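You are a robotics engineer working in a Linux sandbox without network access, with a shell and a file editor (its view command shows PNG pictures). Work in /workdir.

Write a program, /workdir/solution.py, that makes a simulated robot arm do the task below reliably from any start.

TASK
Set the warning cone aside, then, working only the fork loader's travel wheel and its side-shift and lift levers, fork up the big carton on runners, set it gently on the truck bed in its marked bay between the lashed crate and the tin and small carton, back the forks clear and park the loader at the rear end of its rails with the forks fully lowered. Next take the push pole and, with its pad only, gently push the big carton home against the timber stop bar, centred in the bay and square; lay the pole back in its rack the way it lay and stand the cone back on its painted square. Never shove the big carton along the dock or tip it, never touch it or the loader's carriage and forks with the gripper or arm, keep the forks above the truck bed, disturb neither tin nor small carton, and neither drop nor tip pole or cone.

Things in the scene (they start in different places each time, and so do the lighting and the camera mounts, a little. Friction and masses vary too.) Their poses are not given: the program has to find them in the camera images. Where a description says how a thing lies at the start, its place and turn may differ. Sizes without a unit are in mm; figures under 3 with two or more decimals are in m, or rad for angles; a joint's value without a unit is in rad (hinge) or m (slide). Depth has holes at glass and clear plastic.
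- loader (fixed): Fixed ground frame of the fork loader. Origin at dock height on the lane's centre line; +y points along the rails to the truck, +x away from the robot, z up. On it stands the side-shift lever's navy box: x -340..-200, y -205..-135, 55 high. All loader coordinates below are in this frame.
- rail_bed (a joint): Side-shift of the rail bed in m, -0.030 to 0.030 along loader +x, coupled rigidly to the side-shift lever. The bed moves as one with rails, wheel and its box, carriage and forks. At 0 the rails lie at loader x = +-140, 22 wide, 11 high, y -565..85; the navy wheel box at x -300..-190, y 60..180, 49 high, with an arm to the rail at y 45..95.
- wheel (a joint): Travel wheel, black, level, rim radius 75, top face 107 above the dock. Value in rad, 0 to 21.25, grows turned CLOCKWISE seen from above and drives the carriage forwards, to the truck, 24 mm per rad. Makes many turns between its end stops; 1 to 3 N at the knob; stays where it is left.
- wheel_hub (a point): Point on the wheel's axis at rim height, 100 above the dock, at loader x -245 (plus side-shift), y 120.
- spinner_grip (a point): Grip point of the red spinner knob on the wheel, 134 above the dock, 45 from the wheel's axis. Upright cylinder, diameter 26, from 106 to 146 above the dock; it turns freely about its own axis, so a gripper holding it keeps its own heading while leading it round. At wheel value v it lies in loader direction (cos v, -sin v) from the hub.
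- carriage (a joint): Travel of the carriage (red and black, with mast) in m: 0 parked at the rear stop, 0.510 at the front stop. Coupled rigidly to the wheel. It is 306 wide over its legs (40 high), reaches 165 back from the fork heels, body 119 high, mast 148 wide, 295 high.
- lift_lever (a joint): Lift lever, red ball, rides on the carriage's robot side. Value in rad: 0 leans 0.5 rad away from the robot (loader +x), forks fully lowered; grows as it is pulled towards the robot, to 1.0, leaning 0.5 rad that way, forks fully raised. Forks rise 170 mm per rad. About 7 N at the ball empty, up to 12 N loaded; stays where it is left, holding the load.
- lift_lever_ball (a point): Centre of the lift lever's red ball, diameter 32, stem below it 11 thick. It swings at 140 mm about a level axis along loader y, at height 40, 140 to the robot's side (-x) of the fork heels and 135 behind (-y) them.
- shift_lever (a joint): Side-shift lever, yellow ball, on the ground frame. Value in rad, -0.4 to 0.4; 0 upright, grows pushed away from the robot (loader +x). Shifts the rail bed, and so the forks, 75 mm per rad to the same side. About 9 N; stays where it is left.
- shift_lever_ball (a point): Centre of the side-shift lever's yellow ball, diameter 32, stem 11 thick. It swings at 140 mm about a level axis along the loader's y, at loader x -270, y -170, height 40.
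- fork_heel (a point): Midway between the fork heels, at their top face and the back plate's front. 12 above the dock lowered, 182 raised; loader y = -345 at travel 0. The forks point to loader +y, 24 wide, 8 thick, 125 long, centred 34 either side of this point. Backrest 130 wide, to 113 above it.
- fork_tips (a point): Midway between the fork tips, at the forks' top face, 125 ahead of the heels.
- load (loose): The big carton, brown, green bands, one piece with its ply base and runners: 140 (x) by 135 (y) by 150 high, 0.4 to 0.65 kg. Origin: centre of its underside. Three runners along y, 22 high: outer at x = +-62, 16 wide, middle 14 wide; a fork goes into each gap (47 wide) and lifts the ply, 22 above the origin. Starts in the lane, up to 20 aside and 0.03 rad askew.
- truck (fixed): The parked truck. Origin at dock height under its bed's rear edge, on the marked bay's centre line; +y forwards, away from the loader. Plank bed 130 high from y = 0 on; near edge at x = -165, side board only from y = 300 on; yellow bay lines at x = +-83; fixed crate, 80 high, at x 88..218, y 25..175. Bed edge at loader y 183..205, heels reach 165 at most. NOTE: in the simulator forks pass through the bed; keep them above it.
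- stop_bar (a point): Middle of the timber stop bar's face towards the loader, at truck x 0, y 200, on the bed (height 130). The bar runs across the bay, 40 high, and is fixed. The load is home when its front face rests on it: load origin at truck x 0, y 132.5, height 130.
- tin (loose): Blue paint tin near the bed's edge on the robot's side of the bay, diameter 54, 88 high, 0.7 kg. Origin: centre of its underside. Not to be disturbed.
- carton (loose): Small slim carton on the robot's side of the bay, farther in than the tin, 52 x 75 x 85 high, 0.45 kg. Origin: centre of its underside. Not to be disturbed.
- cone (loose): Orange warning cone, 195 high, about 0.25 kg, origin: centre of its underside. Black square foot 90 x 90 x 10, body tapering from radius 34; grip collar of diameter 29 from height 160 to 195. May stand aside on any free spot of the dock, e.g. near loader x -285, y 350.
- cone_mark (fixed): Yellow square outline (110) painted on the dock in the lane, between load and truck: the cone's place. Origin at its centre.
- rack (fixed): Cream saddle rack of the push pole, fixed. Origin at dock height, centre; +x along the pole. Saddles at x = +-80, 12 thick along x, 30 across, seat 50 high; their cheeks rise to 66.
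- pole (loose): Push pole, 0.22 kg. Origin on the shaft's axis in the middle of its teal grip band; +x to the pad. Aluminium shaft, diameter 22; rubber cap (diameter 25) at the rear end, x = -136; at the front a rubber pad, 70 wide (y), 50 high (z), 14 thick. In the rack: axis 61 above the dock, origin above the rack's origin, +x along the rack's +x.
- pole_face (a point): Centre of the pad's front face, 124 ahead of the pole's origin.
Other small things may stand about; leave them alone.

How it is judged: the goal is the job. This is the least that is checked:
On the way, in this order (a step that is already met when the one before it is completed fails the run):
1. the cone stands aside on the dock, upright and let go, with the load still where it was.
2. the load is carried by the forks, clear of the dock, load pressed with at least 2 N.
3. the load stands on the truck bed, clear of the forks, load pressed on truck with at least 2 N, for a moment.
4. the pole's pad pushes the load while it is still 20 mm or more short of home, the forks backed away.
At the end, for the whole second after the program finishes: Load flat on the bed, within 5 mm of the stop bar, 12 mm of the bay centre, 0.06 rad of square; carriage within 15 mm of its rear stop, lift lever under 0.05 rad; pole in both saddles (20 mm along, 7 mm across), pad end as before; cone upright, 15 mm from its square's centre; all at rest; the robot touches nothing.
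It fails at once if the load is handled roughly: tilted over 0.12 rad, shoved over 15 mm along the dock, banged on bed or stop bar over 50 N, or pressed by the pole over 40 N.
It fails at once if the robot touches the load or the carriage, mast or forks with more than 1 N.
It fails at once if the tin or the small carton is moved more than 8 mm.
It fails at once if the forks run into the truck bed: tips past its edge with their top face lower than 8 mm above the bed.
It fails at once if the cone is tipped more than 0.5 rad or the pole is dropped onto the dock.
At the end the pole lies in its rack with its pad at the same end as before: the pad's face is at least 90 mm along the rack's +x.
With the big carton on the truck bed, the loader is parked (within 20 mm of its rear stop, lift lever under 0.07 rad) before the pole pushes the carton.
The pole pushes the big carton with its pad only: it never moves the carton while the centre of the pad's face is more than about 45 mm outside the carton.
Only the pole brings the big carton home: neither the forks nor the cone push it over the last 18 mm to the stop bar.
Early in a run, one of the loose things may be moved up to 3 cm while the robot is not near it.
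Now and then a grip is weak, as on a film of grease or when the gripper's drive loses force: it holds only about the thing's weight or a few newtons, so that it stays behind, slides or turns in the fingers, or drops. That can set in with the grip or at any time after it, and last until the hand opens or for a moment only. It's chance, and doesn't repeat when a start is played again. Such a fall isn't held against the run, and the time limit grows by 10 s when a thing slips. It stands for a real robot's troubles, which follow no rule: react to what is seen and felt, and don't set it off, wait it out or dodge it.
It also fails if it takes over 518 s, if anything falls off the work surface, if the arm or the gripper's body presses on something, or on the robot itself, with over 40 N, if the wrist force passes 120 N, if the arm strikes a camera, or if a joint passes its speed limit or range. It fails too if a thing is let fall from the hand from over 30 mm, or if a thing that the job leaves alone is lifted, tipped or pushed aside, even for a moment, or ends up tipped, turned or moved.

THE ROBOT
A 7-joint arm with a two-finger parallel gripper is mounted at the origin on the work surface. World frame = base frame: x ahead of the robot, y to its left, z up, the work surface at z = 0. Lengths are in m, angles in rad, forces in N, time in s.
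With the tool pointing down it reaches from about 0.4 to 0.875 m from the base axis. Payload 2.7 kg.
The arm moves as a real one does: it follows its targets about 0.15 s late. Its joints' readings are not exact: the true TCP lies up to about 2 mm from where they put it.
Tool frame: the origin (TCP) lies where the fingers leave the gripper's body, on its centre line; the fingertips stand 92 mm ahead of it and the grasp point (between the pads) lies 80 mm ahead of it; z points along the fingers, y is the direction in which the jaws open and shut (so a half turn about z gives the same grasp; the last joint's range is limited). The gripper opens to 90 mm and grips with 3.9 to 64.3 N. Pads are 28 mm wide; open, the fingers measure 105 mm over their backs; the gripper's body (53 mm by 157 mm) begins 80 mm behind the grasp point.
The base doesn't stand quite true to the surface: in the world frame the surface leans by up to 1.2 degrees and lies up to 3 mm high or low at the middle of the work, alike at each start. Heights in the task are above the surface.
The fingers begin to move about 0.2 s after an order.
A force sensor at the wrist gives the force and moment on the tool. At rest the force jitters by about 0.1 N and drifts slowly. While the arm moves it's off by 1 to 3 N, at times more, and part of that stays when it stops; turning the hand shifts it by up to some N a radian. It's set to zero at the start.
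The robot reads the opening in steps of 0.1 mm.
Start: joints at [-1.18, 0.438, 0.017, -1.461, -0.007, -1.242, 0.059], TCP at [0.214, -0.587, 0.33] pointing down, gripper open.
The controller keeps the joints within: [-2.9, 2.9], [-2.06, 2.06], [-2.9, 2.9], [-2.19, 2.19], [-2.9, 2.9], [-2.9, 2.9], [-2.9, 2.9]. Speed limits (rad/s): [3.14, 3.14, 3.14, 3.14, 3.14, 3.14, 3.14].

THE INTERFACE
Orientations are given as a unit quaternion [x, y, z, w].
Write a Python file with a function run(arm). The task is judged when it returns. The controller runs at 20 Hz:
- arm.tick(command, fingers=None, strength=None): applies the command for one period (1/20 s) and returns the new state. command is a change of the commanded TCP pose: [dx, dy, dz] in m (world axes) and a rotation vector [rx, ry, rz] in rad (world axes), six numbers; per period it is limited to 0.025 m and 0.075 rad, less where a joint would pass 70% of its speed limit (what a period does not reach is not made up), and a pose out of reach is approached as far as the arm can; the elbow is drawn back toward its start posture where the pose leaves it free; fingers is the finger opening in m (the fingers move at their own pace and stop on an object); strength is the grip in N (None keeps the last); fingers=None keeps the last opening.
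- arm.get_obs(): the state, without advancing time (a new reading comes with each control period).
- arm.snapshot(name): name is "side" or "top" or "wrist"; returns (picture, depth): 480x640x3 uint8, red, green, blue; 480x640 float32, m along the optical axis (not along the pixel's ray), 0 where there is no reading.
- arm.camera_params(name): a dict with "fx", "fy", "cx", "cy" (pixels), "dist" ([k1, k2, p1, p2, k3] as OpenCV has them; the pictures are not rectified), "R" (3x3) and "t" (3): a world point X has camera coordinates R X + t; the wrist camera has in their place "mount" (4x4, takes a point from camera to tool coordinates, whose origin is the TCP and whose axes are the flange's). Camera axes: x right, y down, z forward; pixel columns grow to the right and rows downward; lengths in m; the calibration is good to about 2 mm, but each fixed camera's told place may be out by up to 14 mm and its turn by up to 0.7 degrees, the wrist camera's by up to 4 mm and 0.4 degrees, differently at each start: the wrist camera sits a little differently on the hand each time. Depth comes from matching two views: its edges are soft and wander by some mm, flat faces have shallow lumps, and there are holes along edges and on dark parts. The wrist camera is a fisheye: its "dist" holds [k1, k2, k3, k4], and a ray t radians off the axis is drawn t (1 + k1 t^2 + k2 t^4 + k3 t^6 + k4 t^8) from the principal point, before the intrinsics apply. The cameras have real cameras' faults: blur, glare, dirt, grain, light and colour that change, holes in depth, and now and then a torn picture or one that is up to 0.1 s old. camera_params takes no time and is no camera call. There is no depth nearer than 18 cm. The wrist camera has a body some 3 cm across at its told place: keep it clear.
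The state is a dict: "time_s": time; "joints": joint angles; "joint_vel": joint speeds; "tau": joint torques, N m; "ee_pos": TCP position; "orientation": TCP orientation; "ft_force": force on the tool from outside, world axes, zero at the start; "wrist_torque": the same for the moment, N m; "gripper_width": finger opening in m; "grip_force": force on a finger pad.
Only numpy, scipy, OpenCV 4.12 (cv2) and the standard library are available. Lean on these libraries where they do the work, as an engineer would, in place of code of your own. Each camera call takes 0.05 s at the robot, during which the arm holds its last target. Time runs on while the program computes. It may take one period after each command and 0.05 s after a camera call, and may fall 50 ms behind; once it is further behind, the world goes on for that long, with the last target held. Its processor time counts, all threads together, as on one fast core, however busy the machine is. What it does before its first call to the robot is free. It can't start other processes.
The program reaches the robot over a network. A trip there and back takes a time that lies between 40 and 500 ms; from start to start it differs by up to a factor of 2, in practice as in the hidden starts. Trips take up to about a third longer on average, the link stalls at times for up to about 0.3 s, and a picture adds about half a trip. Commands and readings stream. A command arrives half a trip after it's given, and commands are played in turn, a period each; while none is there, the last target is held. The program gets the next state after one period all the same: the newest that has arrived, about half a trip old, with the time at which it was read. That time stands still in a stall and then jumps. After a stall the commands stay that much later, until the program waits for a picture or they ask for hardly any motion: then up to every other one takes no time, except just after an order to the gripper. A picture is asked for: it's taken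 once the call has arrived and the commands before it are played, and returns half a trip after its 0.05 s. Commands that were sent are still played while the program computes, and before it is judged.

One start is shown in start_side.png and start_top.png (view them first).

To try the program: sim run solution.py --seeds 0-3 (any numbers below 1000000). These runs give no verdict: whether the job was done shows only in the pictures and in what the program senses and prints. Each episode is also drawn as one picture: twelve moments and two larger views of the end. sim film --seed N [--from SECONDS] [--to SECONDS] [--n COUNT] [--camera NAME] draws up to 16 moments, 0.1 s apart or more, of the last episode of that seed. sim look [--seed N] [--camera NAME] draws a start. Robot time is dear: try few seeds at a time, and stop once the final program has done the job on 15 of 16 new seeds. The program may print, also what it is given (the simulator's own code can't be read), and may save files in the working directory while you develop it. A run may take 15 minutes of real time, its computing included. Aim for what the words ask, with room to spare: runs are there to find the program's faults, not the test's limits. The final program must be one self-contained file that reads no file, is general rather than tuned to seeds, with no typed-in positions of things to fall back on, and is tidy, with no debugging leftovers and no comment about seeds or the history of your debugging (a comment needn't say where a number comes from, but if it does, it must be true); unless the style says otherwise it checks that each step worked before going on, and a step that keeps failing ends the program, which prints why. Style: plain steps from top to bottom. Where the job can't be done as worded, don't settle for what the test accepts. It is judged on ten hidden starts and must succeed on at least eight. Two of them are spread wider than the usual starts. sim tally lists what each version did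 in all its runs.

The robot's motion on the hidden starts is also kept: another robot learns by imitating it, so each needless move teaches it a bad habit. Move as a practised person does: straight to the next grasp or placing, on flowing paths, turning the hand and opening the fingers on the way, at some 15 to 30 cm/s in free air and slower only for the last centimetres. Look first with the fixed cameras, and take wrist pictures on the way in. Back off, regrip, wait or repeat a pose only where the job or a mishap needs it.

View /workdir/start_side.png

View /workdir/start_top.png

```bash
cd /workdir; ls -la; sim --help; sim run --help; sim film --help; sim look --help; nproc; python3 -V; python3 -c "import matplotlib; print(1)"
```

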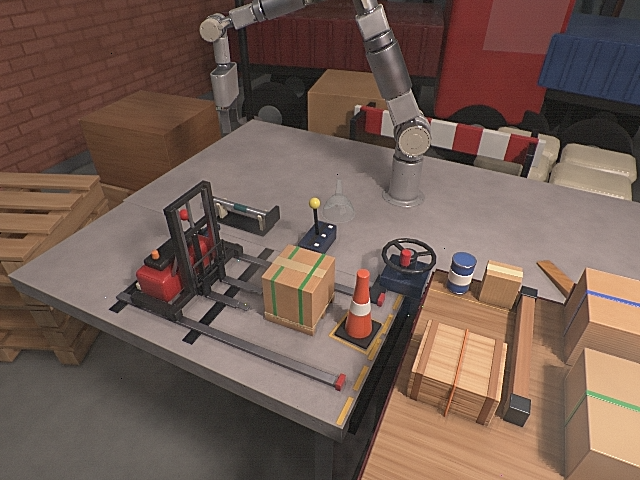

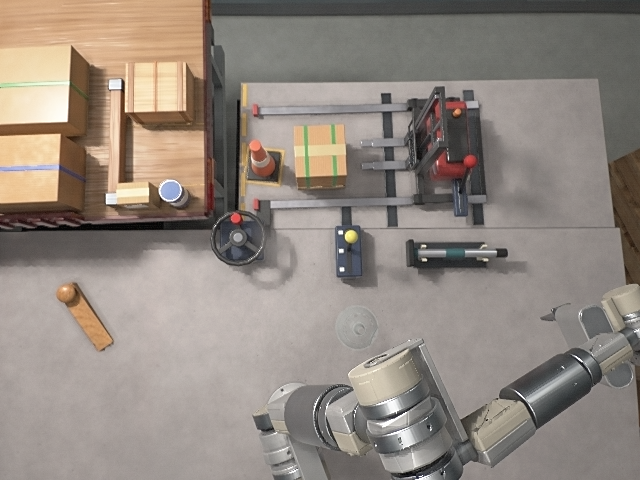

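```text
total 920
drwxr-xr-x  3 agent agent   4096 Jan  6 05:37 .
drwxr-xr-x 23 root  root    4096 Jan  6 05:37 ..
drwxr-xr-x  2 agent agent   4096 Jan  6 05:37 pics
-rw-r--r--  1 agent agent 508537 Jan  1  1970 start_side.png
-rw-r--r--  1 agent agent 415309 Jan  1  1970 start_top.png
usage: sim [-h] {run,look,film,tally} ...

positional arguments:
  {run,look,film,tally}

options:
  -h, --help            show this help message and exit
usage: sim run [-h] [--seeds SEEDS] [--film] program

positional arguments:
  program

options:
  -h, --help     show this help message and exit
  --seeds SEEDS
  --film
usage: sim film [-h] [--seed SEED] [--from START] [--to STOP] [--n N]
                [--camera CAMERA]

options:
  -h, --help       show this help message and exit
  --seed SEED
  --from START
  --to STOP
  --n N
  --camera CAMERA
usage: sim look [-h] [--seed SEED] [--camera CAMERA]

options:
  -h, --help       show this help message and exit
  --seed SEED
  --camera CAMERA
4
Python 3.13.15
Traceback (most recent call last):
  File "<string>", line 1, in <module>
    import matplotlib; print(1)
    ^^^^^^^^^^^^^^^^^
ModuleNotFoundError: No module named 'matplotlib'
```

```bash
cd /workdir; mkdir -p data; cat > grab.py <<'E'
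import numpy as np, pickle, time, os
def run(arm):
    d={'obs':arm.get_obs()}
    for n in ('top','side','wrist'):
        d[n]=[arm.snapshot(n) for _ in range(3)]
        d[n+'_p']=arm.camera_params(n)
        print(n, arm.get_obs()['time_s'], d[n+'_p'])
    print(d['obs'])
    k=abs(hash(tuple(np.round(d['top_p']['t'],6))))%100000
    print('KEY',k)
    pickle.dump(d,open(f'data/g_{k}.pkl','wb'))
E
time sim run grab.py --seeds 0-1; ls data pics
```

```text
seed 0: ran (8.05 s)
  peaks (forces smoothed over 0.04 s; joint_speed as a share of its limit): {'wrist_N': 0.03, 'joint_speed': 0.0}
  printed:
    top 2.05 {'fx': 492.0, 'fy': 492.0, 'cx': 319.6, 'cy': 209.0, 'dist': array([ 0.16, -0.22,  0.  ,  0.  ,  0.  ]), 'R': array([[-0.01301442, -0.9999085 ,  0.00368901],
           [-0.97708587,  0.01193334, -0.21251072],
           [ 0.21244726, -0.00637019, -0.97715177]]), 't': array([-0.05398857,  0.54173004,  1.26795868])}
    side 4.3 {'fx': 431.4, 'fy': 430.9333333333333, 'cx': 329.1466666666667, 'cy': 240.1, 'dist': array([-5.457e-02,  6.415e-02,  2.800e-04, -1.000e-05, -2.073e-02]), 'R': array([[-0.40919044,  0.9123873 ,  0.01061125],
           [ 0.55107243,  0.25638225, -0.79409528],
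           [-0.72724299, -0.31908863, -0.60770065]]), 't': array([ 0.26640529, -0.16926064,  1.57445151])}
    wrist 6.525 {'fx': 248.5, 'fy': 248.508, 'cx': 316.248, 'cy': 242.58800000000002, 'dist': array([-0.02451, -0.00063,  0.00284, -0.00151]), 'mount': array([[-2.63909915e-04, -9.67838131e-01, -2.51573612e-01,
             7.56932092e-02],
           [ 9.99999723e-01, -4.30363414e-04,  6.06630715e-04,
             3.78694823e-03],
           [-6.95388416e-04, -2.51573382e-01,  9.67837977e-01,
            -8.84638151e-02],
           [ 0.00000000e+00,  0.00000000e+00,  0.00000000e+00,
             1.00000000e+00]])}
    {'time_s': 0.0, 'joints': array([-1.17989936,  0.43929055,  0.01660612, -1.46224845, -0.00726396,
           -1.24183736,  0.05853351]), 'joint_vel': array([-6.36135045e-04, -9.65378046e-05, -7.33129739e-04, -4.29379488e-05,
            4.14889997e-04,  1.69892740e-03, -4.72432514e-05]), 'tau': array([-4.29171435e-01, -2.88722402e+01, -1.26580017e+00,  1.13502556e+01,
           -5.84626120e-01, -3.19894472e-02,  1.52131312e-02]), 'ee_pos': array([ 0.2141499 , -0.58688834,  0.32950384]), 'orientation': array([ 8.19348429e-01, -5.73295214e-01, -6.82852861e-04, -5.33201327e-04]), 'ft_force': array([0., 0., 0.]), 'wrist_torque': array([-0.00282201, -0.00182538, -0.00424475]), 'grip_force': 0.0, 'gripper_width': 0.089535}
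    KEY 36861
seed 1: ran (5.73 s)
  peaks (forces smoothed over 0.04 s; joint_speed as a share of its limit): {'wrist_N': 0.03, 'joint_speed': 0.0}
  printed:
    top 1.3083 {'fx': 492.0, 'fy': 492.0, 'cx': 319.6, 'cy': 209.0, 'dist': array([ 0.16, -0.22,  0.  ,  0.  ,  0.  ]), 'R': array([[-0.03895512, -0.99916819, -0.01205911],
           [-0.97464437,  0.04065464, -0.22003533],
           [ 0.22034256,  0.00318184, -0.97541736]]), 't': array([-0.01317677,  0.52838263,  1.28391808])}
    side 2.8083 {'fx': 431.4, 'fy': 430.9333333333333, 'cx': 329.1466666666667, 'cy': 240.1, 'dist': array([-5.457e-02,  6.415e-02,  2.800e-04, -1.000e-05, -2.073e-02]), 'R': array([[-0.37943309,  0.92473577, -0.02990469],
           [ 0.57894776,  0.21209092, -0.78729723],
           [-0.7216994 , -0.31603988, -0.61584802]]), 't': array([ 0.24352317, -0.18949695,  1.58610037])}
    wrist 4.2917 {'fx': 248.5, 'fy': 248.508, 'cx': 316.248, 'cy': 242.58800000000002, 'dist': array([-0.02451, -0.00063,  0.00284, -0.00151]), 'mount': array([[-2.63909915e-04, -9.67838131e-01, -2.51573612e-01,
             7.56929281e-02],
           [ 9.99999723e-01, -4.30363414e-04,  6.06630715e-04,
             3.78953553e-03],
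           [-6.95388416e-04, -2.51573382e-01,  9.67837977e-01,
            -8.84599199e-02],
           [ 0.00000000e+00,  0.00000000e+00,  0.00000000e+00,
             1.00000000e+00]])}
    {'time_s': 0.0, 'joints': array([-1.17987792,  0.4393102 ,  0.01657622, -1.46226979, -0.0072579 ,
           -1.24178065,  0.05849113]), 'joint_vel': array([-0.00052637,  0.00018223,  0.00069899,  0.00060644,  0.00050911,
            0.00112915,  0.00016781]), 'tau': array([-4.26935828e-01, -2.88556052e+01, -1.25780310e+00,  1.13700578e+01,
           -5.69807842e-01, -2.56004283e-02,  1.49526713e-02]), 'ee_pos': array([ 0.21415071, -0.58689309,  0.32948377]), 'orientation': array([ 8.19358446e-01, -5.73280909e-01, -6.77968741e-04, -5.26345878e-04]), 'ft_force': array([0., 0., 0.]), 'wrist_torque': array([ 0.00418877, -0.0095837 ,  0.00283544]), 'grip_force': 0.0, 'gripper_width': 0.089535}
    KEY 70149
2 run
data:
g_36861.pkl
g_70149.pkl

pics:

real	0m10.387s
user	0m0.032s
sys	0m0.000s
```

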